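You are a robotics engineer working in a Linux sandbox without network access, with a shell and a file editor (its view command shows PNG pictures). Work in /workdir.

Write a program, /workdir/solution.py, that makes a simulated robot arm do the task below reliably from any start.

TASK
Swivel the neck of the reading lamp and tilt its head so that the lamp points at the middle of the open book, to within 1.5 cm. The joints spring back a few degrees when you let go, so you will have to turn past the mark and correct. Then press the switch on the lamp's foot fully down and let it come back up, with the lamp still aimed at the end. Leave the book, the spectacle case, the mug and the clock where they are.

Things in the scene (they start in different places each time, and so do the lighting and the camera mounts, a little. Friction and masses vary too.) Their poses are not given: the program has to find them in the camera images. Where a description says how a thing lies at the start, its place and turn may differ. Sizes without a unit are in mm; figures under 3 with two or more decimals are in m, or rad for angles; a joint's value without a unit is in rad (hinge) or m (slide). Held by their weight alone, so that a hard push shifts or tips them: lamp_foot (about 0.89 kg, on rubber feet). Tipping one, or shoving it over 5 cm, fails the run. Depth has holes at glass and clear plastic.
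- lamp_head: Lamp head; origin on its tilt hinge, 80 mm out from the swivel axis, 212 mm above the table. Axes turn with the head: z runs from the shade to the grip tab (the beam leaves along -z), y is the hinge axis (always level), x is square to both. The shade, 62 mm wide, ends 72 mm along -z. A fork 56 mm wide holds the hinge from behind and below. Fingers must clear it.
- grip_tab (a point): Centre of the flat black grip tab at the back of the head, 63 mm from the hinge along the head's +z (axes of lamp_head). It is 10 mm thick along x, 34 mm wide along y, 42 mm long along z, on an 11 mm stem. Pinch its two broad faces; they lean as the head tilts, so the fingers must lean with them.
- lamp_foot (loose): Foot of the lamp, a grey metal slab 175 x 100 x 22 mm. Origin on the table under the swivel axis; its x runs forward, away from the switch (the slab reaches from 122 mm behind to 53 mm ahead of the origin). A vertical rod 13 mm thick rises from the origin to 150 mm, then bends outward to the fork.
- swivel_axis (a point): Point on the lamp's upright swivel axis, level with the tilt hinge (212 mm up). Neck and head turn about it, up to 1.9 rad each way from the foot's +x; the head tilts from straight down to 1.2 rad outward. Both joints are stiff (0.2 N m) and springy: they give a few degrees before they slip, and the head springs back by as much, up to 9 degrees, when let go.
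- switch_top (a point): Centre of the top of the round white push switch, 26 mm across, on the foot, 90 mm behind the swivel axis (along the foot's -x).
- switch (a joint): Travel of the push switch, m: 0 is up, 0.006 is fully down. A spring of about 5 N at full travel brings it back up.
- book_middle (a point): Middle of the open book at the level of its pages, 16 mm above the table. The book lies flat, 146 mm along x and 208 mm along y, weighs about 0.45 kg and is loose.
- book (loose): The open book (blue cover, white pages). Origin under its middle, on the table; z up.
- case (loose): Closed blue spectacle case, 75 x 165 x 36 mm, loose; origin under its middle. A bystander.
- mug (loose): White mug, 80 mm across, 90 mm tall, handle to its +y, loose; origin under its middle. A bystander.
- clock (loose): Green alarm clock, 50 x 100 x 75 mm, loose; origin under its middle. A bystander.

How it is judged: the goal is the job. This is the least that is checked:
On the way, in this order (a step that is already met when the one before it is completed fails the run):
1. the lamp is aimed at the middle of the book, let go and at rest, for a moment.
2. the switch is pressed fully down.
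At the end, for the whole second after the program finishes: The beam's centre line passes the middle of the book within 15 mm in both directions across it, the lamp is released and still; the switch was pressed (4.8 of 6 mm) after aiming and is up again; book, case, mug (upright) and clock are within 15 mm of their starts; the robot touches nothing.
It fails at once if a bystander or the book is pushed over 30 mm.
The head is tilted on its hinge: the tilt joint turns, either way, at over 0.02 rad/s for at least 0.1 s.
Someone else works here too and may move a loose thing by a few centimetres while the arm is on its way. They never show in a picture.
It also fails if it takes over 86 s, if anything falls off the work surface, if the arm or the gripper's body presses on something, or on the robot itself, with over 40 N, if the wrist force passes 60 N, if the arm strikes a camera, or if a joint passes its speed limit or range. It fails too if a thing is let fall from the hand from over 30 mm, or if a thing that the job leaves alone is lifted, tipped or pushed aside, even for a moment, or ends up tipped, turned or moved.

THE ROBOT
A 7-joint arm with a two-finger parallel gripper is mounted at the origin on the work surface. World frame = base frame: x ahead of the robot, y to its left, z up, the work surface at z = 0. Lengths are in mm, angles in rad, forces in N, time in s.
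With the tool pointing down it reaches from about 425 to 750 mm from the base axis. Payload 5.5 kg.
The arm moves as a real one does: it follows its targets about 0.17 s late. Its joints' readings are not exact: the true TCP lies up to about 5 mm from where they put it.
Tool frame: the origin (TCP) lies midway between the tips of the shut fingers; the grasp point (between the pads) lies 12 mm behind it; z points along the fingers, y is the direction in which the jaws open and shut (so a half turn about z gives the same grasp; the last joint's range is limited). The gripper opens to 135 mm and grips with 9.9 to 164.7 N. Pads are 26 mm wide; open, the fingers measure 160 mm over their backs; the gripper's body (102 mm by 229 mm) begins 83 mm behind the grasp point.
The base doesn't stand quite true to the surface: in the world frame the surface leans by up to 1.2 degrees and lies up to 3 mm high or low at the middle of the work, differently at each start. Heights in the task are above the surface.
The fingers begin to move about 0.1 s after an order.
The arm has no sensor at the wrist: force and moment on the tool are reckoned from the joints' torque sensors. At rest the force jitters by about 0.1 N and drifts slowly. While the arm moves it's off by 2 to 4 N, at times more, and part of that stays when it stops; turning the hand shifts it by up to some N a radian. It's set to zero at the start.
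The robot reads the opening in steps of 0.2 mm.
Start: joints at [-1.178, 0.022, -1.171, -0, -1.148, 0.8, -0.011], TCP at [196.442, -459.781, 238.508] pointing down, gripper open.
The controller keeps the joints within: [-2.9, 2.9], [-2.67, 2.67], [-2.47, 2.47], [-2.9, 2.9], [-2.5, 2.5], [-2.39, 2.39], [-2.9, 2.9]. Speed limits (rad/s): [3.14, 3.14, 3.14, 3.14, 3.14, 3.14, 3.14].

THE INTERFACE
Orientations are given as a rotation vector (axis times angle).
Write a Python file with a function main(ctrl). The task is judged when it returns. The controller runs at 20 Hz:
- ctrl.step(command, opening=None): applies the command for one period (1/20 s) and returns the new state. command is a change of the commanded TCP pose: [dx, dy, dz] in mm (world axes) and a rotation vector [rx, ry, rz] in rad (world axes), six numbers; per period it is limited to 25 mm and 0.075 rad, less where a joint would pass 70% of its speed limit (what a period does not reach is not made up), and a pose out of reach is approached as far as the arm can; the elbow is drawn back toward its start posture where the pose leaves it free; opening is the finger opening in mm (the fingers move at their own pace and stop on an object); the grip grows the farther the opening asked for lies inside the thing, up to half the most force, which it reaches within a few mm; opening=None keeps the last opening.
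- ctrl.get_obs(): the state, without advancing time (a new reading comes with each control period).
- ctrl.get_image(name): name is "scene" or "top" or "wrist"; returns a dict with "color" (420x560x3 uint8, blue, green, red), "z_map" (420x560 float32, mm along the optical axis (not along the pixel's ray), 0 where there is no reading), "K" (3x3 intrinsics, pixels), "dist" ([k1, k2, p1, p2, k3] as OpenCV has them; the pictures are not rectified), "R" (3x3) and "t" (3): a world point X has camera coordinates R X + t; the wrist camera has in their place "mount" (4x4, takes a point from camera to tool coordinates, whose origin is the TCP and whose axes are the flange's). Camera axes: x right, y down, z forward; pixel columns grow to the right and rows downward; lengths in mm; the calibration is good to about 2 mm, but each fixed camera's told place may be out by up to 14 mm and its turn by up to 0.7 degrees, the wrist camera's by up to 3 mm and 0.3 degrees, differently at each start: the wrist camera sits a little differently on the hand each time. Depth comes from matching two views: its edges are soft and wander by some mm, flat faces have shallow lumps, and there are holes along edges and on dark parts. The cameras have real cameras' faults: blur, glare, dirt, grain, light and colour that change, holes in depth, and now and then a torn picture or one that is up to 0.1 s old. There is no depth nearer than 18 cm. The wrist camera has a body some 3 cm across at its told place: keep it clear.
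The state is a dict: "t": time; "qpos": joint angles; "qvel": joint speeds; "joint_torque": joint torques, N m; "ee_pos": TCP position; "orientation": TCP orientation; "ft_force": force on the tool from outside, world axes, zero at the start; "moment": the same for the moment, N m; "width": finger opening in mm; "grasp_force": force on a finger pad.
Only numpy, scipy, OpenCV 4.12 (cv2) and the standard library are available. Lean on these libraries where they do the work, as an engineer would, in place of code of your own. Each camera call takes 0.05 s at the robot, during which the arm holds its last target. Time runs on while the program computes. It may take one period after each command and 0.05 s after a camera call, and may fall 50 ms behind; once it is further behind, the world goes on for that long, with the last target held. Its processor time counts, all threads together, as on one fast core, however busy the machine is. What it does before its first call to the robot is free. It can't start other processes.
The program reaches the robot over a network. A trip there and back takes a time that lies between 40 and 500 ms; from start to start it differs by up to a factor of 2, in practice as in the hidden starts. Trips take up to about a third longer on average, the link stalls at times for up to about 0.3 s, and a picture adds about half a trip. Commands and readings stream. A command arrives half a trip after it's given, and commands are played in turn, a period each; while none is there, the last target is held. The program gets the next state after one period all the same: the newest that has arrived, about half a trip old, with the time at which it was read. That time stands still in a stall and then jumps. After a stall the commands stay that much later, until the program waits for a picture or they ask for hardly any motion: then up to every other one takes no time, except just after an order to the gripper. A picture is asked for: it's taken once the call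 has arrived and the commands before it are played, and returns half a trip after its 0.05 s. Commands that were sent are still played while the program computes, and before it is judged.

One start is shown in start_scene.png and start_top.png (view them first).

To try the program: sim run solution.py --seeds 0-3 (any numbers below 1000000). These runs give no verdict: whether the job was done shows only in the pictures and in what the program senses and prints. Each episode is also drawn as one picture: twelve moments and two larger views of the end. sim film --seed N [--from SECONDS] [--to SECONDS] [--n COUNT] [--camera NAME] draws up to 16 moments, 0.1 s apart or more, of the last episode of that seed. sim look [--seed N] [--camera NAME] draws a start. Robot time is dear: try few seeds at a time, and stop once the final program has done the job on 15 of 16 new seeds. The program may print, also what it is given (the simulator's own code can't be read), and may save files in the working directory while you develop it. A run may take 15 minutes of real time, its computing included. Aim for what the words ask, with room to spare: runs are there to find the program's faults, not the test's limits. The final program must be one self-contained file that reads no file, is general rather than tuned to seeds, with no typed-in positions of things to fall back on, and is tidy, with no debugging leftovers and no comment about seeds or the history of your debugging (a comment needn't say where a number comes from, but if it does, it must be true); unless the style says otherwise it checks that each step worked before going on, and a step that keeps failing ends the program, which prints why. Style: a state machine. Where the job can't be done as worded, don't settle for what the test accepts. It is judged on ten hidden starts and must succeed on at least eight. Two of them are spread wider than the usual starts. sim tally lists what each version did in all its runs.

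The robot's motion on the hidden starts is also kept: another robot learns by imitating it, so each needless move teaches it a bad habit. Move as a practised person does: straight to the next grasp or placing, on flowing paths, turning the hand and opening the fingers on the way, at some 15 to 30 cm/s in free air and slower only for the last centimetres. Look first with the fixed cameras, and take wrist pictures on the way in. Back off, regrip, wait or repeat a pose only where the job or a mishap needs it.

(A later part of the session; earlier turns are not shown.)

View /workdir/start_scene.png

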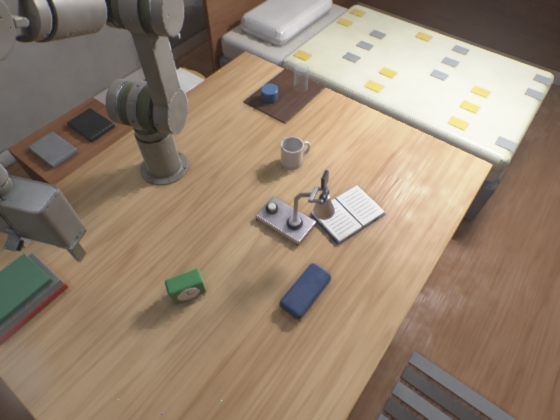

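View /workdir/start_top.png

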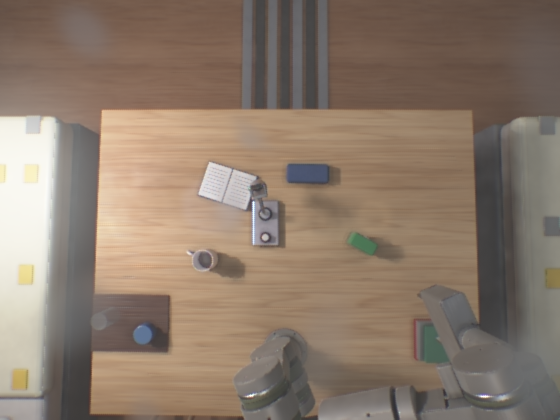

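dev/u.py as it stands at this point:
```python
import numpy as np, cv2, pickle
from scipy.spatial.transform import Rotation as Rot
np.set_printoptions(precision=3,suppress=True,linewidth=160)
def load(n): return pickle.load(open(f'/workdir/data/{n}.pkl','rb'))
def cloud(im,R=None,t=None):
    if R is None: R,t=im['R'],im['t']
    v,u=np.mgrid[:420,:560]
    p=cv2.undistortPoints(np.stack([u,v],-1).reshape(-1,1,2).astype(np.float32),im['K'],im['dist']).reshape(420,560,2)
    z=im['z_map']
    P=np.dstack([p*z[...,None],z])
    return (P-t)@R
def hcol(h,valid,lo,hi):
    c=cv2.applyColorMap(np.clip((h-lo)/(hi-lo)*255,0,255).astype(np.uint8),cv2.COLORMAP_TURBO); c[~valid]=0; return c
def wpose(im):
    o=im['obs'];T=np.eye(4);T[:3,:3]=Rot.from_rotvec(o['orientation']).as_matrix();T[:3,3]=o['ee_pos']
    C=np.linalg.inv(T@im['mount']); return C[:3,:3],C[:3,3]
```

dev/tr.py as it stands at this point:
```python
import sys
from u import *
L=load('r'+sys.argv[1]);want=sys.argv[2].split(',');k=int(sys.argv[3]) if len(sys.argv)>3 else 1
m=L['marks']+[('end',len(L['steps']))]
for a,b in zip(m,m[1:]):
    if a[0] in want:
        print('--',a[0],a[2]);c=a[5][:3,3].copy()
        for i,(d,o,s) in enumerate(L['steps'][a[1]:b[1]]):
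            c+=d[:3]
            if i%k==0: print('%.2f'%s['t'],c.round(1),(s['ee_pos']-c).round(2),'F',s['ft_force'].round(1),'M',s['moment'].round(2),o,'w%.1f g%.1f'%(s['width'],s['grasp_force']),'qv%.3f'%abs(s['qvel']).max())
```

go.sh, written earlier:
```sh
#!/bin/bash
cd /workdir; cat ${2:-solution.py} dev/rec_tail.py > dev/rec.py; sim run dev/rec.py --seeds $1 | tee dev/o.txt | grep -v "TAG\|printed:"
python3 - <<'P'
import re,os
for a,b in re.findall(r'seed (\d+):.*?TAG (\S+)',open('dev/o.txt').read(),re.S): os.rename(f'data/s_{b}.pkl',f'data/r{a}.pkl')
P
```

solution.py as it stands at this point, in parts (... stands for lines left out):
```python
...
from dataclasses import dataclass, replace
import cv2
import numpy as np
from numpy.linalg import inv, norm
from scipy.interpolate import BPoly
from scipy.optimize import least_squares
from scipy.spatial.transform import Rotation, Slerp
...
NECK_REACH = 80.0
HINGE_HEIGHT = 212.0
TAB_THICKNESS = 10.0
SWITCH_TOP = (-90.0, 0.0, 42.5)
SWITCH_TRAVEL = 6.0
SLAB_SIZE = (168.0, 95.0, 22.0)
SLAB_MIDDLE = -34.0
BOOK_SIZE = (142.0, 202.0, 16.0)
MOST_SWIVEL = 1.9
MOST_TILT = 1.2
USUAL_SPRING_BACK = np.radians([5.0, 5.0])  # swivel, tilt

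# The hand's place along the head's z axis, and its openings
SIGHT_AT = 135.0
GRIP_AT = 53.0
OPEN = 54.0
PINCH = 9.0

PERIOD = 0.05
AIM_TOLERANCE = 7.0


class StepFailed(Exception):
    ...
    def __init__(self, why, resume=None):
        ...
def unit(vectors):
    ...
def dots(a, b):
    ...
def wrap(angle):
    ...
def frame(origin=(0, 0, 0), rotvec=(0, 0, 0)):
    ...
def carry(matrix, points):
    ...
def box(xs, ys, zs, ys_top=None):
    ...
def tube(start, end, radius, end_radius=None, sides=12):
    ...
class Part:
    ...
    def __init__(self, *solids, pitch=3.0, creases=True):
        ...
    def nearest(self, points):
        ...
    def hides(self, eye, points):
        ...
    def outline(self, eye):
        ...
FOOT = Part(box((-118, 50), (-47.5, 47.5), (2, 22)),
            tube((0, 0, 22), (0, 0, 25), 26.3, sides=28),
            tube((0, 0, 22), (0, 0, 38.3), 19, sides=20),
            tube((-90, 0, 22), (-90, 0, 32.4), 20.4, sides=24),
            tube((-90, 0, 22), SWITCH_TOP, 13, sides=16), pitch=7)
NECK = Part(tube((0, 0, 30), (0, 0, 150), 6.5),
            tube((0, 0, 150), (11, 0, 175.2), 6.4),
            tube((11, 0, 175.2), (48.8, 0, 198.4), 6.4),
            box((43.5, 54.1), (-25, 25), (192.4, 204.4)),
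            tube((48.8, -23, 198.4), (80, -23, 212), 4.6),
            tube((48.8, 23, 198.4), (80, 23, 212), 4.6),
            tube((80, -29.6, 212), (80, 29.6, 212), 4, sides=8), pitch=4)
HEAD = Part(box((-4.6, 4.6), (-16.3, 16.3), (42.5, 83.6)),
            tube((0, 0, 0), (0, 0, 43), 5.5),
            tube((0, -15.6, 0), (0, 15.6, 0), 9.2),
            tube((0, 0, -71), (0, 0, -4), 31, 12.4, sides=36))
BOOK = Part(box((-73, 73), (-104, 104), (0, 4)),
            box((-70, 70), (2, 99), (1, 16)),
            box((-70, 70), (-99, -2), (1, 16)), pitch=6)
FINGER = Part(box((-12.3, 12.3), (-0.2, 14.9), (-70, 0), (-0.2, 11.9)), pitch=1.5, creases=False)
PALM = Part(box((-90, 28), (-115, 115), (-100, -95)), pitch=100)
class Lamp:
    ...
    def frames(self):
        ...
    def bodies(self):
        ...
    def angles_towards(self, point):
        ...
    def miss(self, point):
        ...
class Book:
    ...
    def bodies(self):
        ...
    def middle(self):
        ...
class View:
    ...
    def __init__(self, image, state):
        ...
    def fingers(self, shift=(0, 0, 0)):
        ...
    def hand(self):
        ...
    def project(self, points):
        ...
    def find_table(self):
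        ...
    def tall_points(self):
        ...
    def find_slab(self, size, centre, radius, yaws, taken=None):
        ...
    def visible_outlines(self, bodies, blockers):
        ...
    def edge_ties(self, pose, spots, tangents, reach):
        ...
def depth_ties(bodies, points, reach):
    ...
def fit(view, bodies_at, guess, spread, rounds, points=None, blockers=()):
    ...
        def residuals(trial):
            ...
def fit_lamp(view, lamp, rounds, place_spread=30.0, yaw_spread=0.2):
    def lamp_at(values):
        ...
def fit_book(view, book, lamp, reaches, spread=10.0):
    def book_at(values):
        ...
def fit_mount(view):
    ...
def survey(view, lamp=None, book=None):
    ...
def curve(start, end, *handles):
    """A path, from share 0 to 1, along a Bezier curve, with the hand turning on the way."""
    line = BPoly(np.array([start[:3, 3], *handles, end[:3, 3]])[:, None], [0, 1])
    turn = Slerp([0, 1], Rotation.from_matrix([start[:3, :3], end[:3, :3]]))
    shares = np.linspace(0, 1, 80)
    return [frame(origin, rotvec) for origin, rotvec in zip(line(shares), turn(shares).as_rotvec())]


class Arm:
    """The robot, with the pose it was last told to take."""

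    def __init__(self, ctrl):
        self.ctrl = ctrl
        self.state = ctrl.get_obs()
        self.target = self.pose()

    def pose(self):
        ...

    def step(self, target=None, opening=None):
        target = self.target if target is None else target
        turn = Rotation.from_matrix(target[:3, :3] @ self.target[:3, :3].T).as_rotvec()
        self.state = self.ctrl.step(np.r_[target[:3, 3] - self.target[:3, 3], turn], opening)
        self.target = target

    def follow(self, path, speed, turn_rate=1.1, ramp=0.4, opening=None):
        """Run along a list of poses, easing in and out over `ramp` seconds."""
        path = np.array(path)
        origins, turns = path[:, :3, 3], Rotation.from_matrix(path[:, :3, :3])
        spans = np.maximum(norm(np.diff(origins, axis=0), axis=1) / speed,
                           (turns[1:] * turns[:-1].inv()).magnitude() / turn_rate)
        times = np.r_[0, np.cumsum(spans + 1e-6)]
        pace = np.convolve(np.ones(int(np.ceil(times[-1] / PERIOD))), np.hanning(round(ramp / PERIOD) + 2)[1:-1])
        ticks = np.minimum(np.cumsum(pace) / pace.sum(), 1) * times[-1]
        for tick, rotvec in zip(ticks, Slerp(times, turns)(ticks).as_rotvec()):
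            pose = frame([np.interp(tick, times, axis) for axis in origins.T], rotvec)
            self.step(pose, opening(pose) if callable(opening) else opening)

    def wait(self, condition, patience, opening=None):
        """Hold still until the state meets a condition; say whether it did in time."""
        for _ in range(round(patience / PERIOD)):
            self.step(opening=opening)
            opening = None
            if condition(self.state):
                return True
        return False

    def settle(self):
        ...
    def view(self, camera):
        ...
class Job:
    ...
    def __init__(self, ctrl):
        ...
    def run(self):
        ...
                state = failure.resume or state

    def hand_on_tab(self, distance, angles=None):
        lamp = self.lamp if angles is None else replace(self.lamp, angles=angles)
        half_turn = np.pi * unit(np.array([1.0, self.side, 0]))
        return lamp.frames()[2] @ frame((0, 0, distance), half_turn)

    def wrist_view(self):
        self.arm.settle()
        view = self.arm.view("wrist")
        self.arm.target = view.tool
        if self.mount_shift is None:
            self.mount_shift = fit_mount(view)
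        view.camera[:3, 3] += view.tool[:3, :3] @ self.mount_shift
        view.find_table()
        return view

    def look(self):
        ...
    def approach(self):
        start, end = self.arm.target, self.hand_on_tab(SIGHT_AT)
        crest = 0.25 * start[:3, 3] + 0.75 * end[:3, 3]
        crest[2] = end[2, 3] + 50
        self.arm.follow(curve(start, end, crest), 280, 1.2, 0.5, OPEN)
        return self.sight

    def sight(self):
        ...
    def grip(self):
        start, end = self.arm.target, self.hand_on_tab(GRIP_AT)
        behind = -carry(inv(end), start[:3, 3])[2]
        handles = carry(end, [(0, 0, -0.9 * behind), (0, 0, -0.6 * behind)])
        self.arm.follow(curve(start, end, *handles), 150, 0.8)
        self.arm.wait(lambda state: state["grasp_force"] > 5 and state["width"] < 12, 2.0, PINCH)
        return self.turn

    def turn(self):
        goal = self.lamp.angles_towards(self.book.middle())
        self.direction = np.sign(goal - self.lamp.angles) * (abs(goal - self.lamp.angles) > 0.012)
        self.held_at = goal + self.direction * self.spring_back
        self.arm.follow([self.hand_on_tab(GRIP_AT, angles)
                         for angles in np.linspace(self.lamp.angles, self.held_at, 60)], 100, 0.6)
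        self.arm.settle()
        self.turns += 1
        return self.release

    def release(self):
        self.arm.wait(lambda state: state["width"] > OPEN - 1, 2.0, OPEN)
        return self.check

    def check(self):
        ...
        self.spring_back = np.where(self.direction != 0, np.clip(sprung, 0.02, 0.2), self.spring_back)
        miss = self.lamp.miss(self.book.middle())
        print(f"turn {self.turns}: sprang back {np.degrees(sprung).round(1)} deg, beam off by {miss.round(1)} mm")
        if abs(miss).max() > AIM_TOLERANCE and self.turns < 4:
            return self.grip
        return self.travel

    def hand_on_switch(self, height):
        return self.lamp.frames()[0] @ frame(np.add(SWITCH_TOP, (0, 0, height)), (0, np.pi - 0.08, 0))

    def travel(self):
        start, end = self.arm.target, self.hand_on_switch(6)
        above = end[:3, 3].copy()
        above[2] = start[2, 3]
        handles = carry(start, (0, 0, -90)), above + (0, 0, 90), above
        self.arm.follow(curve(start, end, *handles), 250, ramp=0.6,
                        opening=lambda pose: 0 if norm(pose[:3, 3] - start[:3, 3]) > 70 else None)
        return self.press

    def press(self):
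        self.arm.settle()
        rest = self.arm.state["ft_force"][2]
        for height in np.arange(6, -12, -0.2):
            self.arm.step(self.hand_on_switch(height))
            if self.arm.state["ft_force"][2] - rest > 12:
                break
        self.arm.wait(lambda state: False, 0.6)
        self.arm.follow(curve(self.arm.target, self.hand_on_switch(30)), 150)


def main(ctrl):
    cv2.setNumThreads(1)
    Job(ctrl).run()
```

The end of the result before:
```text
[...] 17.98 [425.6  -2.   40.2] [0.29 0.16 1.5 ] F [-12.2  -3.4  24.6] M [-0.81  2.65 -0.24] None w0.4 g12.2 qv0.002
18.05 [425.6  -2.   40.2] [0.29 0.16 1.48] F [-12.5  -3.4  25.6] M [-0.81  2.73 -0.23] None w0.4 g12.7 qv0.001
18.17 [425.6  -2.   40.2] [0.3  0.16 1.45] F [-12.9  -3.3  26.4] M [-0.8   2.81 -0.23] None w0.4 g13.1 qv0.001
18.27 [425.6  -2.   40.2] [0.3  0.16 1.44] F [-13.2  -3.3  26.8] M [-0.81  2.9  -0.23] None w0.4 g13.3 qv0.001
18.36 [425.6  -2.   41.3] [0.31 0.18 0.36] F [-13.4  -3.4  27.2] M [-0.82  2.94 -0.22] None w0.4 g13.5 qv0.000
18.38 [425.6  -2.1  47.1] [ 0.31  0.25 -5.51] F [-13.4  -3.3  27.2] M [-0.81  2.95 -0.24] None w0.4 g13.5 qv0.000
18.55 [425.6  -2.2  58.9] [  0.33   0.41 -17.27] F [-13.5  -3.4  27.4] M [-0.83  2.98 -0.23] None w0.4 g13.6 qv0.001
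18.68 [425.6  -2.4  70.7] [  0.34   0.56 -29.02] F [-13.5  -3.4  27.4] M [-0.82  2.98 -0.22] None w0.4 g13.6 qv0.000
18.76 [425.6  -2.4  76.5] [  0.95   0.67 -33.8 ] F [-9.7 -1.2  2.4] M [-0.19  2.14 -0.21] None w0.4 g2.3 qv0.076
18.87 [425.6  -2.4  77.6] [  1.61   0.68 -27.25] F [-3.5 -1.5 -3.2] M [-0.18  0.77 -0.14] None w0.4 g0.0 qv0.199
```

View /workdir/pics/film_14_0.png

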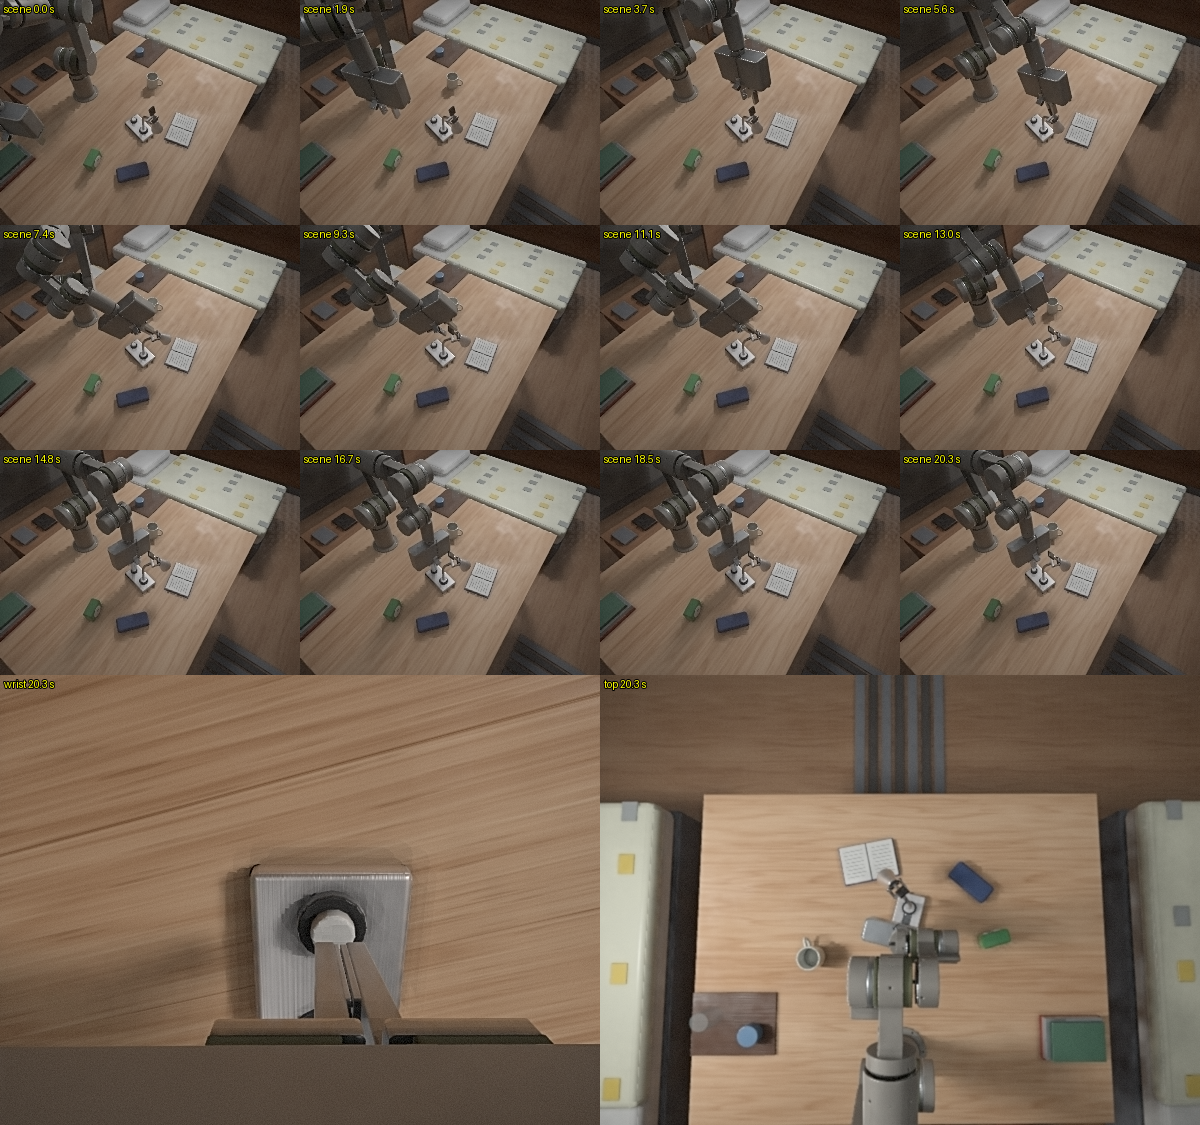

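```bash
cd /workdir/dev; cat > tq.py <<'E'
import sys
from u import *
np.set_printoptions(precision=4,linewidth=200)
L=load('r'+sys.argv[1]);t0,t1=map(float,sys.argv[2:4])
m=L['marks']+[('end',len(L['steps']))]
for a,b in zip(m,m[1:]):
    c=a[5][:3,3].copy();R=Rot.from_matrix(a[5][:3,:3])
    for d,o,s in L['steps'][a[1]:b[1]]:
        c+=d[:3];R=Rot.from_rotvec(d[3:])*R
        if t0<s['t']<t1: print(a[0][:4],'%.2f'%s['t'],(s['ee_pos']-c).round(1),np.degrees((Rot.from_rotvec(s['orientation'])*R.inv()).as_rotvec()).round(2),s['qpos'],s['joint_torque'].round(1))
E
python3 tq.py 0 6.4 9.9
cat > fk.py <<'E'
from u import *
from scipy.optimize import least_squares
L=load('r0');S=[s[2] for s in L['steps']][::3]+[i['obs'] for i in load('mv0')]
Q=np.array([s['qpos'] for s in S]);P=np.array([s['ee_pos'] for s in S]);O=Rot.from_rotvec([s['orientation'] for s in S])
import itertools
best=[]
for a4 in ((1,0,0),(-1,0,0),(0,0,1),(0,0,-1)):
 for a7 in ((1,0,0),(-1,0,0),(0,0,1),(0,0,-1)):
  for sg in itertools.product((1,-1),repeat=4):
    ax=np.array([(0,0,1),(0,sg[0],0),(0,sg[1],0),a4,(0,sg[2],0),(0,sg[3],0),a7],float)
    R=Rot.identity(len(Q));Rs=[]
    for j in range(7): R=R*Rot.from_rotvec(Q[:,j,None]*ax[j]);Rs.append(R.as_matrix())
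    E=R.inv()*O;best.append(((E*E.mean().inv()).magnitude().mean(),ax,Rs,E.mean()))
e,ax,Rs,E=min(best,key=lambda b:b[0]);print(e,ax,E.as_matrix())
A=np.concatenate(Rs,2).reshape(-1,21);x=np.linalg.lstsq(A,P.ravel(),rcond=1e-6)[0];print(x.reshape(7,3),np.std(A@x-P.ravel()))
pickle.dump((ax,x.reshape(7,3),E.as_matrix()),open('fk.pkl','wb'))
E
python3 fk.py
```

```text
turn 6.46 [11.5 -7.5  2.1] [-1.71  3.7  -8.52] [-0.3819 -0.3894 -1.6173  0.3739 -1.1369  0.382   0.8691] [-14.6 -43.9  15.2  10.1  -4.9  -3.1  -1.8]
turn 6.49 [11.9 -7.6  2.3] [-1.91  3.9  -9.02] [-0.4003 -0.3939 -1.6258  0.3936 -1.1393  0.3814  0.836 ] [-14.7 -43.   15.   10.   -4.8  -3.   -1.8]
turn 6.56 [11.9 -7.2  2.4] [-1.9   3.58 -8.56] [-0.4376 -0.4011 -1.6421  0.433  -1.1445  0.3814  0.7694] [-14.6 -42.4  15.9   9.8  -4.5  -1.7  -1.8]
turn 6.61 [12.4 -7.3  2.5] [-2.01  3.47 -8.63] [-0.4659 -0.4048 -1.6536  0.4624 -1.1487  0.3815  0.7195] [-14.8 -42.5  17.    9.8  -3.7   0.8  -1.8]
turn 6.65 [13.3 -7.7  2.6] [-2.19  3.46 -8.96] [-0.4894 -0.4066 -1.6627  0.4865 -1.1525  0.3815  0.678 ] [-15.  -42.9  18.1   9.9  -3.    3.6  -1.8]
turn 6.71 [13.9 -8.   2.5] [-2.25  3.21 -8.84] [-0.5222 -0.4073 -1.6745  0.5197 -1.1578  0.3835  0.6203] [-15.2 -40.8  19.2   9.7  -2.3   5.   -1.9]
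turn 6.76 [13.8 -7.9  2.8] [-2.37  3.13 -8.86] [-0.5498 -0.4073 -1.6835  0.5476 -1.1619  0.3894  0.5709] [-14.9 -18.9  20.5   9.6  -2.    4.2  -2. ]
turn 6.81 [13.3 -7.5  3.5] [-2.51  3.02 -8.82] [-0.5768 -0.4073 -1.6917  0.5744 -1.1662  0.3972  0.5222] [-14.4  13.9  23.   10.7  -0.9   3.4  -1.9]
turn 6.85 [12.7 -7.3  4. ] [-2.68  3.   -8.87] [-0.5988 -0.406  -1.6976  0.5957 -1.17    0.4047  0.4821] [-14.7  15.   22.9  11.9  -0.1   2.9  -1.9]
turn 6.90 [12.1 -7.   4.1] [-2.68  2.76 -8.46] [-0.6243 -0.4016 -1.7037  0.6204 -1.1741  0.4139  0.4347] [-14.5  15.   22.1  11.5  -0.8   3.4  -2. ]
turn 6.96 [11.4 -6.6  4. ] [-2.46  2.29 -7.5 ] [-0.6528 -0.3934 -1.7093  0.6482 -1.1782  0.4253  0.3809] [-13.7  14.   22.8  11.3  -1.    3.5  -1.9]
turn 7.00 [10.8 -6.2  3.8] [-2.23  1.93 -6.71] [-0.6719 -0.3861 -1.7123  0.6669 -1.181   0.434   0.3438] [-13.4  13.1  23.2  10.8  -0.9   3.3  -1.8]
turn 7.06 [ 9.7 -5.5  3.4] [-1.77  1.33 -5.28] [-0.6962 -0.3746 -1.7152  0.6908 -1.1846  0.4464  0.2954] [-12.3  11.3  23.3   9.9  -1.    3.3  -1.6]
turn 7.11 [ 8.8 -5.   3.1] [-1.36  0.83 -4.08] [-0.7139 -0.3647 -1.7167  0.7082 -1.1873  0.4563  0.2592] [-11.8   9.3  23.6   9.1  -1.    3.   -1.6]
turn 7.16 [ 8.  -4.5  2.8] [-0.99  0.4  -3.06] [-0.7283 -0.3556 -1.7175  0.7221 -1.1895  0.465   0.2295] [-11.1   7.6  23.5   8.6  -1.3   3.   -1.5]
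turn 7.20 [ 7.5 -4.3  2.6] [-0.74  0.12 -2.4 ] [-0.7375 -0.3493 -1.7177  0.731  -1.1909  0.4707  0.2102] [-11.3   6.2  23.7   8.3  -1.    2.9  -1.4]
turn 7.25 [ 7.  -4.1  2.5] [-0.53 -0.13 -1.81] [-0.7454 -0.3436 -1.7178  0.7386 -1.1921  0.4758  0.1934] [-11.3   5.5  23.7   8.7  -1.2   3.1  -1.4]
turn 7.31 [ 6.6 -4.1  2.4] [-0.37 -0.32 -1.38] [-0.7513 -0.3393 -1.7178  0.7441 -1.1931  0.4795  0.1809] [-11.6   5.9  24.1   9.2  -1.5   3.2  -1.4]
turn 7.35 [ 6.4 -4.   2.3] [-0.31 -0.41 -1.19] [-0.7538 -0.3374 -1.7178  0.7464 -1.1936  0.4811  0.1754] [-12.    6.5  24.2   9.6  -1.6   3.1  -1.5]
turn 7.41 [ 6.3 -4.   2.2] [-0.25 -0.48 -1.02] [-0.7559 -0.3358 -1.7178  0.7484 -1.194   0.4824  0.1707] [-12.4   7.1  24.4   9.9  -1.6   3.2  -1.4]
turn 7.46 [ 6.2 -3.9  2.2] [-0.23 -0.52 -0.94] [-0.7569 -0.335  -1.7178  0.7493 -1.1943  0.4829  0.1684] [-12.5   7.2  24.6  10.   -1.6   3.3  -1.4]
turn 7.51 [ 6.2 -3.9  2.2] [-0.21 -0.54 -0.89] [-0.7574 -0.3345 -1.7178  0.7499 -1.1945  0.4832  0.167 ] [-12.8   7.4  24.7   9.8  -1.7   3.4  -1.5]
turn 7.56 [ 6.1 -3.9  2.2] [-0.2  -0.55 -0.86] [-0.7577 -0.3342 -1.7178  0.7502 -1.1947  0.4833  0.1662] [-12.9   7.7  24.9   9.9  -1.7   3.3  -1.5]
turn 7.61 [ 6.1 -3.8  2.1] [-0.2  -0.56 -0.84] [-0.7579 -0.3341 -1.7178  0.7504 -1.1949  0.4833  0.1657] [-12.9   7.6  25.1   9.8  -1.7   3.4  -1.5]
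rele 7.66 [ 6.1 -3.8  2.1] [-0.19 -0.56 -0.83] [-0.758  -0.3339 -1.7178  0.7505 -1.195   0.4833  0.1654] [-12.9   7.8  25.2   9.8  -1.8   3.4  -1.5]
rele 7.70 [ 6.1 -3.8  2.1] [-0.19 -0.56 -0.82] [-0.7581 -0.3339 -1.7178  0.7506 -1.1951  0.4833  0.1653] [-13.1   7.7  25.3   9.7  -1.8   3.2  -1.4]
rele 7.76 [ 6.  -3.7  2.1] [-0.18 -0.56 -0.81] [-0.7581 -0.3338 -1.7178  0.7507 -1.1952  0.4833  0.1652] [-13.    7.8  25.7   9.7  -1.8   3.3  -1.3]
rele 7.80 [ 6.  -3.7  2.1] [-0.18 -0.56 -0.81] [-0.7581 -0.3338 -1.7178  0.7507 -1.1953  0.4833  0.1651] [-13.    7.9  25.8   9.7  -1.8   3.1  -1.4]
rele 7.86 [ 6.  -3.7  2. ] [-0.22 -0.59 -0.75] [-0.7582 -0.3336 -1.7178  0.7507 -1.1953  0.4833  0.1636] [-12.4   5.9  25.9   9.7  -2.    3.1  -0.8]
rele 7.91 [ 6.  -3.9  1.9] [-0.23 -0.6  -0.73] [-0.7584 -0.3333 -1.7178  0.7506 -1.1953  0.4832  0.1628] [-11.6   5.6  26.6   8.9  -3.8   4.4  -1. ]
rele 7.95 [ 5.6 -3.6  1.6] [-0.21 -0.57 -0.68] [-0.7586 -0.333  -1.7178  0.7506 -1.1961  0.4834  0.1623] [-11.6   5.3  27.3   8.6  -3.1   5.1  -1. ]
rele 8.00 [ 4.4 -2.6  1.2] [-0.13 -0.44 -0.52] [-0.7586 -0.3326 -1.7178  0.7506 -1.1976  0.4854  0.1616] [-11.4   5.5  27.8   7.9  -2.3   4.1  -0.9]
rele 8.05 [ 3.3 -1.6  0.9] [-0.06 -0.33 -0.39] [-0.7587 -0.3323 -1.7178  0.7506 -1.1989  0.4873  0.1612] [-11.6   5.6  28.6   7.1  -2.1   4.1  -1.1]
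rele 8.11 [ 2.6 -1.   0.6] [-0.01 -0.25 -0.29] [-0.7587 -0.3319 -1.7178  0.7506 -1.1998  0.4885  0.1607] [-11.6   5.5  29.6   6.4  -2.5   4.1  -0.8]
rele 8.15 [ 2.2 -0.7  0.5] [ 0.02 -0.22 -0.24] [-0.7587 -0.3317 -1.7178  0.7506 -1.2002  0.489   0.1605] [-11.5   5.6  30.3   5.9  -2.5   4.2  -1.1]
chec 8.19 [ 1.9 -0.5  0.4] [ 0.04 -0.19 -0.2 ] [-0.7587 -0.3316 -1.7178  0.7506 -1.2006  0.4895  0.1603] [-11.3   5.5  31.1   5.3  -2.7   4.1  -0.9]
chec 8.26 [ 1.5 -0.1  0.2] [ 0.07 -0.14 -0.14] [-0.7587 -0.3313 -1.7178  0.7506 -1.2011  0.4901  0.16  ] [-11.3   5.6  32.2   4.5  -2.6   4.2  -1. ]
grip 8.59 [-0.3  0.2 -0.1] [ 0.03 -0.    0.06] [-0.7587 -0.3309 -1.7178  0.7506 -1.2025  0.4912  0.1594] [-11.2   5.6  38.5   0.2  -2.6   4.2  -0.9]
grip 8.65 [-0.9  0.5 -0.4] [ 0.11 -0.09  0.25] [-0.7587 -0.3309 -1.7178  0.7506 -1.2026  0.4913  0.1593] [-11.2   5.7  39.6  -0.6  -2.6   4.2  -1. ]
grip 8.70 [-2.2  1.  -1. ] [ 0.31 -0.3   0.7 ] [-0.7587 -0.3309 -1.7178  0.7506 -1.2026  0.4914  0.1593] [-10.7   5.7  40.7  -1.3  -2.5   4.1  -0.9]
grip 8.74 [-4.   1.8 -1.9] [ 0.66 -0.68  1.47] [-0.7587 -0.3309 -1.7178  0.7506 -1.2026  0.4914  0.1593] [-8.3  5.1 42.5 -2.4 -2.3  4.  -0.8]
grip 8.79 [-5.9  2.6 -2.9] [ 1.16 -1.22  2.57] [-0.7587 -0.3309 -1.7178  0.7506 -1.2026  0.4914  0.1593] [ 1.2  2.3 47.3 -5.1 -1.7  3.5 -0. ]
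grip 8.85 [-7.7  2.8 -4.5] [ 1.74 -1.72  3.79] [-0.7582 -0.3309 -1.7178  0.7485 -1.2026  0.4914  0.1618] [15.  -8.  57.6 -6.2  1.3  1.5  1.5]
grip 8.90 [-9.1  3.5 -6.2] [ 2.43 -1.89  4.76] [-0.7539 -0.3309 -1.7163  0.7433 -1.2026  0.4914  0.1743] [ 15.3 -29.4  58.4  -6.6   5.4  -1.6   1.3]
grip 8.95 [-10.3   4.8  -7.7] [ 2.95 -1.79  5.5 ] [-0.7451 -0.3309 -1.7126  0.735  -1.2026  0.4914  0.1922] [ 15.6 -61.1  56.6  -7.    9.8  -6.    1.3]
grip 9.00 [-10.6   5.7  -9. ] [ 3.16 -1.45  5.63] [-0.7321 -0.3333 -1.7087  0.723  -1.2011  0.489   0.2173] [ 15.1 -61.   58.9  -7.6  10.1  -7.    1.4]
grip 9.04 [-9.7  5.4 -9.2] [ 3.03 -1.17  5.26] [-0.7188 -0.3378 -1.705   0.7104 -1.1986  0.4833  0.2432] [ 14.2 -59.3  58.2  -7.2   9.4  -6.5   1.4]
grip 9.10 [-8.4  4.3 -9. ] [ 2.5  -0.6   4.17] [-0.698  -0.3464 -1.6999  0.6899 -1.1951  0.4738  0.2826] [ 12.1 -55.7  57.   -5.5   9.4  -6.4   1.2]
grip 9.15 [-7.9  3.5 -8.8] [ 1.98 -0.07  3.18] [-0.6806 -0.3542 -1.6961  0.672  -1.1928  0.4663  0.3153] [ 10.4 -52.7  56.4  -4.    9.9  -6.4   0.9]
grip 9.19 [-7.8  2.9 -8.7] [1.58 0.32 2.44] [-0.6677 -0.3601 -1.6936  0.6585 -1.1914  0.4611  0.339 ] [  9.9 -50.7  55.8  -2.6   9.8  -6.4   0.7]
grip 9.25 [-7.7  2.3 -8.4] [1.15 0.73 1.63] [-0.6536 -0.3667 -1.691   0.6436 -1.1899  0.4555  0.3648] [  9.1 -49.6  55.9  -1.6  10.3  -6.5   0.7]
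grip 9.29 [-7.7  2.  -8.2] [0.94 0.92 1.23] [-0.6465 -0.37   -1.6897  0.6362 -1.1892  0.4528  0.3778] [  9.7 -51.4  56.6  -1.9  10.7  -6.8   0.6]
grip 9.35 [-6.8  1.5 -7.4] [0.7  0.96 0.79] [-0.6395 -0.3737 -1.6885  0.6297 -1.1879  0.4489  0.3901] [  9.7 -52.   57.7  -2.4  10.9  -6.7   0.6]
grip 9.39 [-5.6  1.  -6.3] [0.55 0.85 0.56] [-0.6362 -0.3759 -1.6876  0.6271 -1.1866  0.4461  0.3956] [ 10.1 -51.8  57.7  -2.8  10.8  -6.7   0.7]
grip 9.45 [-4.2  0.5 -4.7] [0.37 0.67 0.35] [-0.6331 -0.3785 -1.6865  0.6251 -1.185   0.4433  0.4003] [ 10.5 -51.7  57.7  -3.2  10.8  -6.8   0.8]
grip 9.45 [-4.2  0.5 -4.7] [0.37 0.67 0.35] [-0.6331 -0.3785 -1.6865  0.6251 -1.185   0.4433  0.4003] [ 10.5 -51.7  57.7  -3.2  10.8  -6.8   0.8]
grip 9.55 [-2.7  0.2 -2.7] [0.18 0.44 0.19] [-0.6301 -0.3815 -1.6854  0.6234 -1.1835  0.4408  0.4042] [ 10.9 -52.   57.8  -3.3  10.7  -6.7   0.9]
grip 9.60 [-2.1  0.  -1.9] [0.11 0.34 0.15] [-0.6292 -0.3825 -1.6849  0.6232 -1.1829  0.4398  0.405 ] [ 10.8 -51.1  56.8  -3.9  10.6  -6.5   1. ]
grip 9.64 [-1.6 -0.  -1.3] [0.06 0.26 0.13] [-0.6287 -0.3832 -1.6846  0.6231 -1.1825  0.4392  0.4056] [ 10.8 -50.9  56.5  -4.3  10.3  -6.4   0.9]
grip 9.69 [-0.9 -0.1 -0.5] [0.01 0.15 0.09] [-0.6281 -0.3839 -1.6841  0.6232 -1.1819  0.4384  0.406 ] [ 10.4 -49.   54.2  -4.6   9.6  -6.    0.8]
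turn 9.75 [-0.7 -0.1 -0.1] [-0.01  0.11  0.05] [-0.6276 -0.3844 -1.6839  0.6231 -1.1816  0.4382  0.4064] [ 10.7 -50.8  55.5  -5.1   9.9  -6.2   0.8]
turn 9.80 [-0.6 -0.1 -0.1] [-0.02  0.1  -0.12] [-0.6274 -0.3846 -1.6839  0.6231 -1.1816  0.4382  0.4065] [ 10.8 -51.4  55.3  -5.4  10.2  -6.2   0.9]
turn 9.85 [-0.4 -0.3 -0. ] [-0.02  0.1  -0.55] [-0.6273 -0.3848 -1.6839  0.6231 -1.1816  0.4382  0.4066] [ 10.9 -51.6  54.9  -6.   10.5  -6.4   0.7]
turn 9.89 [-0.  -0.8  0. ] [-0.02  0.11 -1.3 ] [-0.6272 -0.3848 -1.6839  0.6231 -1.1816  0.4382  0.4066] [ 10.9 -51.6  55.1  -6.1  10.7  -6.3   0.8]
4.0885869043994515e-16 [[ 0.  0.  1.]
 [ 0.  1.  0.]
 [ 0. -1.  0.]
 [ 0.  0.  1.]
 [ 0. -1.  0.]
 [ 0.  1.  0.]
 [ 0.  0.  1.]] [[ 1.  0. -0.]
 [-0.  1. -0.]
 [-0.  0.  1.]]
[[  0.      7.063 278.52 ]
 [ -0.      7.063 313.83 ]
 [  0.      7.063 212.34 ]
 [  0.     -5.167 212.34 ]
 [ -0.     -5.167 136.71 ]
 [ -0.     -5.167 207.495]
 [ -0.     -0.    207.495]] 7.989281018855215e-13
```

```bash
cd /workdir; python3 - <<'E'
s=open('solution.py').read()
a=s.index("    def follow(self, path");b=s.index("    def wait(self")
s=s[:a]+s[b:]
s=s.replace('''class Arm:
''','''def paced(path, speed, turn_rate=1.1, ramp=0.4):
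    """One pose per period along a path, easing in and out over `ramp` seconds."""
    path = np.array(path)
    origins, turns = path[:, :3, 3], Rotation.from_matrix(path[:, :3, :3])
    spans = np.maximum(norm(np.diff(origins, axis=0), axis=1) / speed,
                       (turns[1:] * turns[:-1].inv()).magnitude() / turn_rate)
    times = np.r_[0, np.cumsum(spans + 1e-6)]
    pace = np.convolve(np.ones(int(np.ceil(times[-1] / PERIOD))), np.hanning(round(ramp / PERIOD) + 2)[1:-1])
    ticks = np.minimum(np.cumsum(pace) / pace.sum(), 1) * times[-1]
    return [frame([np.interp(tick, times, axis) for axis in origins.T], rotvec)
            for tick, rotvec in zip(ticks, Slerp(times, turns)(ticks).as_rotvec())]


class Arm:
''')
s=s.replace('''    def wait(self''','''    def follow(self, poses, opening=None):
        for pose in poses:
            self.step(pose, opening)
            opening = None

    def wait(self''')
s=s.replace("self.arm.follow(curve(start, end, crest), 280, 1.2, 0.5, OPEN)","self.arm.follow(paced(curve(start, end, crest), 280, 1.2, 0.5), OPEN)")
s=s.replace("self.arm.follow(curve(start, end, *handles), 150, 0.8)","self.arm.follow(paced(curve(start, end, *handles), 150, 0.8))")
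a=s.index("        self.held_at = goal +");b=s.index("        self.turns += 1")
s=s[:a]+'''        sweep = np.linspace(self.lamp.angles, goal + self.direction * self.spring_back, 60)
        poses = paced([self.hand_on_tab(GRIP_AT, angles) for angles in sweep], 100, 0.6, 0.6)
        trim = np.zeros(3)
        for count in range(len(poses) + 20):
            self.arm.step(frame(trim) @ poses[min(count, len(poses) - 1)])
            self.held_at = self.hand_angles()
            stray = self.arm.state["ee_pos"] - self.hand_on_tab(GRIP_AT, self.held_at)[:3, 3]
            if self.arm.fresh:
                trim = np.clip(trim - 0.13 * stray, -12, 12)
            if count >= len(poses) + 2 and abs(self.arm.state["qvel"]).max() < 0.1:
                break
'''+s[b:]
s=s.replace('''        self.state = self.ctrl.step(np.r_[target[:3, 3] - self.target[:3, 3], turn], opening)
        self.target = target''','''        state = self.ctrl.step(np.r_[target[:3, 3] - self.target[:3, 3], turn], opening)
        self.fresh = state["t"] > self.state["t"]
        self.state, self.target = state, target''')
s=s.replace('''    def wrist_view(self):''','''    def hand_angles(self):
        """The heading and tilt that the pads give the tab."""
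        x, y, z = self.side * (inv(self.lamp.table) @ self.arm.pose())[:3, 1]
        return np.array([self.lamp.angles[0] + wrap(np.arctan2(y, x) - self.lamp.angles[0]), np.arcsin(z)])

    def wrist_view(self):''')
s=s.replace('''        self.arm.wait(lambda state: state["width"] > OPEN - 1, 2.0, OPEN)''','''        self.arm.wait(lambda state: state["grasp_force"] < 5, 1.0, OPEN)
        self.held_at = self.hand_angles()
        self.arm.wait(lambda state: state["width"] > OPEN - 10, 2.0)''')
a=s.index("    def hand_on_switch");b=s.index("def main(")
s=s[:a]+'''    def hand_on_switch(self, height):
        return self.lamp.frames()[0] @ frame(np.add(SWITCH_TOP, (4, 0, height + 1)), (0, np.pi - 0.08, 0))

    def travel(self):
        start, end = self.arm.target, self.hand_on_switch(1)
        above = end[:3, 3].copy()
        above[2] = start[2, 3]
        handles = carry(start, (0, 0, -90)), above + (0, 0, 90), above
        poses = paced(curve(start, end, *handles), 250, ramp=0.7)
        clear = next(i for i, pose in enumerate(poses) if norm(pose[:3, 3] - start[:3, 3]) > 70)
        self.arm.follow(poses[:clear])
        self.arm.follow(poses[clear:], 0)
        return self.press

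    def press(self):
        arm = self.arm
        arm.wait(lambda state: state["ee_pos"][2] < arm.target[2, 3] + 4, 1.0)
        rest = arm.state["ft_force"][2]
        height = 1
        while arm.state["ft_force"][2] - rest < 8 and height > -14:
            height -= 0.25 * arm.fresh
            arm.step(self.hand_on_switch(height))
        print("pressed at", height, carry(inv(self.hand_on_switch(0)), arm.state["ee_pos"]).round(1))
        return self.withdraw

    def withdraw(self):
        self.arm.follow(paced(curve(self.arm.target, self.hand_on_switch(30)), 150))
        return self.verify

    def verify(self):
        lamp, book = survey(self.arm.view("scene"), self.lamp, self.book)
        print("scene miss", lamp.miss(book.middle()).round(1))
        self.arm.settle()
        self.arm.view("top")
        self.arm.view("wrist")


'''+s[b:]
s=s.replace("np.radians([5.0, 5.0])","np.radians([6.5, 5.2])").replace("PINCH = 9.0","PINCH = 9.4")
open('solution.py','w').write(s)
E
dev/go.sh 1-4; cd dev; python3 tr.py 3 turn,release,press,withdraw 2 | head -70
```

```text
seed 1: ran (21.44 s, 0.59 s of it while the program computed)
  peaks (forces smoothed over 0.04 s; joint_speed as a share of its limit): {'wrist_N': 25.08, 'joint_speed': 0.27}
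    turn 1: sprang back [6.7 2.7] deg, beam off by [-12.4  -0.1] mm
    turn 2: sprang back [0.  5.3] deg, beam off by [-11.6  -0.7] mm
    turn 3: sprang back [0.  5.5] deg, beam off by [-1.7 -0.8] mm
    pressed at -6.5 [0.4 0.1 4.8]
    scene miss [-19.7  -3. ]
    look@0.0 approach@0.2 sight@3.1 grip@3.8 turn@5.4 release@8.1 check@8.6 grip@9.1 turn@10.2 release@11.1 check@11.6 grip@11.9 turn@13.0 release@14.0 check@14.4 travel@14.7 press@16.9 withdraw@18.6 verify@19.2
    qmax [1.18 0.2  1.71 0.73 1.22 0.94 1.43]
seed 2: ran (22.92 s, 0.59 s of it while the program computed)
  peaks (forces smoothed over 0.04 s; joint_speed as a share of its limit): {'wrist_N': 23.13, 'joint_speed': 0.29}
    turn 1: sprang back [7.4 3.7] deg, beam off by [-15.4  -1.6] mm
    turn 2: sprang back [-0.   5.7] deg, beam off by [-15.5  -2.2] mm
    turn 3: sprang back [5.9 6.5] deg, beam off by [-3.5  4. ] mm
    pressed at -8.25 [ 0.3 -0.1  6.3]
    scene miss [-5.4  5.2]
    look@0.0 approach@0.3 sight@3.1 grip@3.9 turn@5.6 release@8.2 check@8.7 grip@9.2 turn@10.4 release@11.5 check@12.1 grip@12.6 turn@13.7 release@14.8 check@15.2 travel@15.6 press@17.8 withdraw@20.1 verify@20.7
    qmax [1.18 0.32 1.8  0.62 1.23 0.87 1.78]
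seed 3: ran (15.35 s, 0.42 s of it while the program computed)
  peaks (forces smoothed over 0.04 s; joint_speed as a share of its limit): {'wrist_N': 25.49, 'joint_speed': 0.3}
    turn 1: sprang back [6.7 5.9] deg, beam off by [-0.1 -1.2] mm
    pressed at -4.0 [ 0.3 -0.1  2.2]
    scene miss [ 6.1 -0.8]
    look@0.0 approach@0.2 sight@3.2 grip@4.1 turn@5.6 release@8.1 check@8.6 travel@9.1 press@11.3 withdraw@12.5 verify@13.2
    qmax [1.18 0.31 1.87 0.68 1.25 0.92 1.39]
seed 4: ran (16.01 s, 0.45 s of it while the program computed)
  peaks (forces smoothed over 0.04 s; joint_speed as a share of its limit): {'wrist_N': 18.76, 'joint_speed': 0.3}
    turn 1: sprang back [6.8 4.6] deg, beam off by [-2.  1.] mm
    pressed at -8.75 [0.6 0.3 5.7]
    scene miss [ 1.9 -3.7]
    look@0.0 approach@0.3 sight@2.8 grip@3.6 turn@5.3 release@7.8 check@8.3 travel@8.9 press@11.1 withdraw@13.3 verify@13.9
    qmax [1.18 0.24 1.69 0.65 1.19 0.93 1.62]
seed 1 drawn, picture: /workdir/pics/film_18_1.png
seed 2 drawn, picture: /workdir/pics/film_18_2.png
seed 3 drawn, picture: /workdir/pics/film_18_3.png
seed 4 drawn, picture: /workdir/pics/film_18_4.png
4 run
-- turn 5.6333
5.69 [583.1  33.  263.7] [0.3  0.45 0.41] F [-0.8  0.4 -1. ] M [ 0.26  0.28 -0.08] None w9.9 g22.3 qv0.002
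5.79 [582.8  32.7 263.5] [0.53 0.77 0.54] F [-0.8  0.5 -0.8] M [ 0.27  0.27 -0.06] None w9.9 g22.3 qv0.002
5.88 [582.2  31.6 263.3] [1.19 1.79 0.76] F [-0.7  0.5 -1. ] M [ 0.26  0.28 -0.07] None w9.9 g22.3 qv0.001
5.98 [580.9  29.6 263. ] [2.6  3.79 0.86] F [0.1 0.2 1.3] M [ 0.19 -0.07 -0.08] None w9.9 g22.5 qv0.039
6.07 [578.9  26.8 262.6] [4.27 6.52 1.21] F [0.8 0.1 3. ] M [ 0.09 -0.3  -0.05] None w9.9 g22.3 qv0.156
6.18 [576.5  23.7 262.1] [5.91 9.11 1.54] F [ 2.  -0.2  5.2] M [-0.28 -0.6   0.03] None w9.9 g22.1 qv0.288
6.29 [574.   20.5 261.6] [6.95 9.3  1.81] F [ 2.5 -0.8  5.7] M [-0.16 -0.61  0.11] None w9.9 g22.2 qv0.455
6.39 [571.3  17.6 261. ] [7.65 9.45 2.07] F [2.  0.4 5.3] M [ 0.06 -0.57  0.2 ] None w9.9 g22.2 qv0.573
6.49 [568.6  15.  260.3] [8.02 9.18 2.27] F [1.7 0.  6. ] M [ 0.05 -0.54  0.2 ] None w9.9 g22.2 qv0.656
6.59 [565.9  12.6 259.6] [8.21 8.68 2.4 ] F [2.1 0.6 6.9] M [ 0.07 -0.59  0.23] None w9.9 g22.2 qv0.716
6.68 [563.1  10.5 258.9] [8.55 8.31 2.52] F [1.6 0.  7. ] M [ 0.03 -0.62  0.22] None w9.9 g22.2 qv0.764
6.78 [560.4   8.6 258.2] [8.62 7.66 2.51] F [ 2.  -0.4  6.8] M [-0.01 -0.71  0.23] None w9.9 g22.3 qv0.811
6.88 [557.6   6.9 257.5] [8.63 6.95 2.44] F [ 2.  -0.3  6.6] M [-0.04 -0.76  0.25] None w9.9 g22.3 qv0.853
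6.98 [554.8   5.5 256.7] [8.59 6.19 2.31] F [ 2.4 -1.   7.2] M [-0.16 -0.86  0.26] None w9.9 g22.3 qv0.889
7.08 [552.    4.3 256. ] [8.72 5.54 2.2 ] F [ 2.2 -1.8  7.9] M [-0.26 -0.9   0.26] None w9.9 g22.4 qv0.913
7.18 [549.3   3.4 255.3] [8.31 4.52 1.88] F [ 2.8 -1.3  7.6] M [-0.29 -0.99  0.31] None w9.9 g22.4 qv0.930
7.29 [546.6   2.7 254.6] [8.02 3.59 1.55] F [ 2.  -2.   6.7] M [-0.29 -0.77  0.28] None w9.9 g22.4 qv0.930
7.32 [543.9   2.1 253.9] [10.19  3.88  2.04] F [ 1.7 -1.4  4.8] M [-0.14 -0.53  0.27] None w9.9 g22.4 qv0.927
7.48 [541.3   1.5 253. ] [8.62 4.1  3.12] F [-2.2 -0.5 -6.8] M [1.17 1.87 0.18] None w9.9 g24.4 qv0.764
7.59 [539.2   1.1 252.1] [8.37 3.77 3.74] F [-0.2 -2.6 -4.4] M [0.7  1.52 0.18] None w9.9 g23.2 qv0.713
7.68 [538.    0.7 251.4] [7.59 3.7  3.73] F [-0.2 -1.8 -3.1] M [0.66 1.45 0.15] None w9.9 g23.3 qv0.749
7.79 [537.4   0.4 251. ] [5.59 2.96 3.03] F [-0.7 -1.5 -3.3] M [0.8  1.38 0.14] None w9.9 g23.0 qv0.660
7.89 [537.2   0.3 250.8] [3.74 1.97 1.82] F [ 0.3 -2.6  0.1] M [0.19 0.73 0.16] None w9.9 g22.6 qv0.485
7.99 [537.1   0.4 250.8] [2.5  0.78 0.74] F [ 0.7 -2.2  2.8] M [-0.17  0.24  0.17] None w9.9 g22.6 qv0.287
8.08 [537.    0.8 250.9] [ 1.4  -0.64 -0.21] F [ 1.5 -2.8  5.5] M [-0.57 -0.35  0.22] None w9.9 g22.6 qv0.147
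-- release 8.1333
8.18 [537.    1.1 251.1] [ 1.1  -1.11 -0.7 ] F [ 2.  -3.2  6.6] M [-0.77 -0.62  0.28] 54.0 w9.9 g22.9 qv0.056
8.29 [537.    1.1 251.1] [ 0.83 -1.03 -0.84] F [ 2.3 -3.6  7.5] M [-0.99 -0.77  0.28] None w9.9 g23.3 qv0.022
8.38 [537.    1.1 251.1] [ 0.48 -0.94 -1.09] F [ 0.5 -2.3  0.3] M [0.32 0.25 0.09] None w11.5 g1.7 qv0.016
8.47 [537.    1.1 251.1] [-0.02 -0.77 -1.64] F [ 0.8 -1.4 -1. ] M [0.8  0.44 0.16] None w23.9 g0.5 qv0.035
8.59 [537.    1.1 251.1] [-0.92 -0.3  -1.76] F [-0.5 -0.9 -1.9] M [0.92 0.66 0.  ] None w47.7 g0.0 qv0.024
-- press 11.2917
11.35 [431.4  40.5  38.9] [-0.88  0.22 11.9 ] F [-1.5  0.  -0.9] M [-0.02  0.29  0.02] None w0.4 g0.0 qv0.139
11.45 [431.4  40.5  38.9] [-0.52  0.03  5.77] F [-1.7  0.1 -0.9] M [-0.03  0.32  0.02] None w0.4 g0.0 qv0.083
11.54 [431.4  40.5  38.9] [-0.34 -0.06  2.75] F [-2.3 -0.1  0.6] M [0.02 0.42 0.02] None w0.4 g0.7 qv0.041
11.64 [431.5  40.5  38.4] [-0.3  -0.09  1.9 ] F [-2.9  0.5  1.9] M [0.11 0.56 0.03] None w0.4 g1.1 qv0.018
11.73 [431.5  40.5  37.9] [-0.28 -0.11  1.83] F [-3.4  0.5  2. ] M [0.14 0.64 0.04] None w0.4 g1.3 qv0.012
11.84 [431.5  40.5  37.4] [-0.26 -0.11  1.82] F [-3.8  0.6  2.3] M [0.15 0.77 0.04] None w0.4 g1.4 qv0.011
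11.95 [431.5  40.5  36.9] [-0.24 -0.11  1.78] F [-3.9  0.7  2.6] M [0.15 0.84 0.02] None w0.4 g1.6 qv0.012
12.04 [431.5  40.5  36.4] [-0.23 -0.11  1.83] F [-4.6  0.6  2.9] M [0.13 0.97 0.04] None w0.4 g1.7 qv0.011
12.13 [431.5  40.5  35.9] [-0.22 -0.11  1.9 ] F [-4.8  0.5  3. ] M [0.11 1.04 0.05] None w0.4 g1.8 qv0.011
12.25 [431.5  40.6  35.4] [-0.21 -0.12  1.75] F [-4.9  0.3  3.4] M [0.1  1.07 0.05] None w0.4 g2.0 qv0.013
12.35 [431.5  40.6  34.9] [-0.2  -0.12  1.49] F [-5.1  0.4  4. ] M [0.11 1.16 0.05] None w0.4 g2.2 qv0.010
12.45 [431.5  40.6  34.4] [-0.19 -0.13  1.48] F [-5.5  0.3  4.5] M [0.12 1.23 0.05] None w0.4 g2.4 qv0.009
12.53 [431.6  40.6  33.9] [-0.19 -0.13  1.74] F [-7.4  0.6 10. ] M [0.18 1.6  0.06] None w0.4 g5.2 qv0.004
-- withdraw 12.5333
12.60 [431.5  40.6  34.1] [-0.18 -0.12  1.44] F [-8.5  0.6 13.8] M [0.19 1.87 0.07] None w0.4 g7.2 qv0.006
12.69 [431.5  40.5  36.8] [-0.1  -0.09 -1.44] F [-10.4   0.5  19.1] M [0.23 2.25 0.06] None w0.4 g9.9 qv0.005
12.80 [431.3  40.4  45.1] [ 0.11  0.02 -9.81] F [-12.1   0.5  22.8] M [0.21 2.63 0.08] None w0.4 g11.7 qv0.001
12.90 [431.   40.3  56.7] [  0.36   0.18 -21.45] F [-12.2   0.5  22.8] M [0.21 2.63 0.09] None w0.4 g11.7 qv0.001
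12.98 [430.9  40.2  65. ] [  0.62   0.3  -29.56] F [-14.3   0.2  16.7] M [0.13 3.24 0.07] None w0.4 g9.1 qv0.026
13.09 [430.8  40.1  67.7] [  2.03   0.42 -27.54] F [-3.7  0.2 -2. ] M [-0.09  0.77  0.  ] None w0.4 g1.1 qv0.147
```

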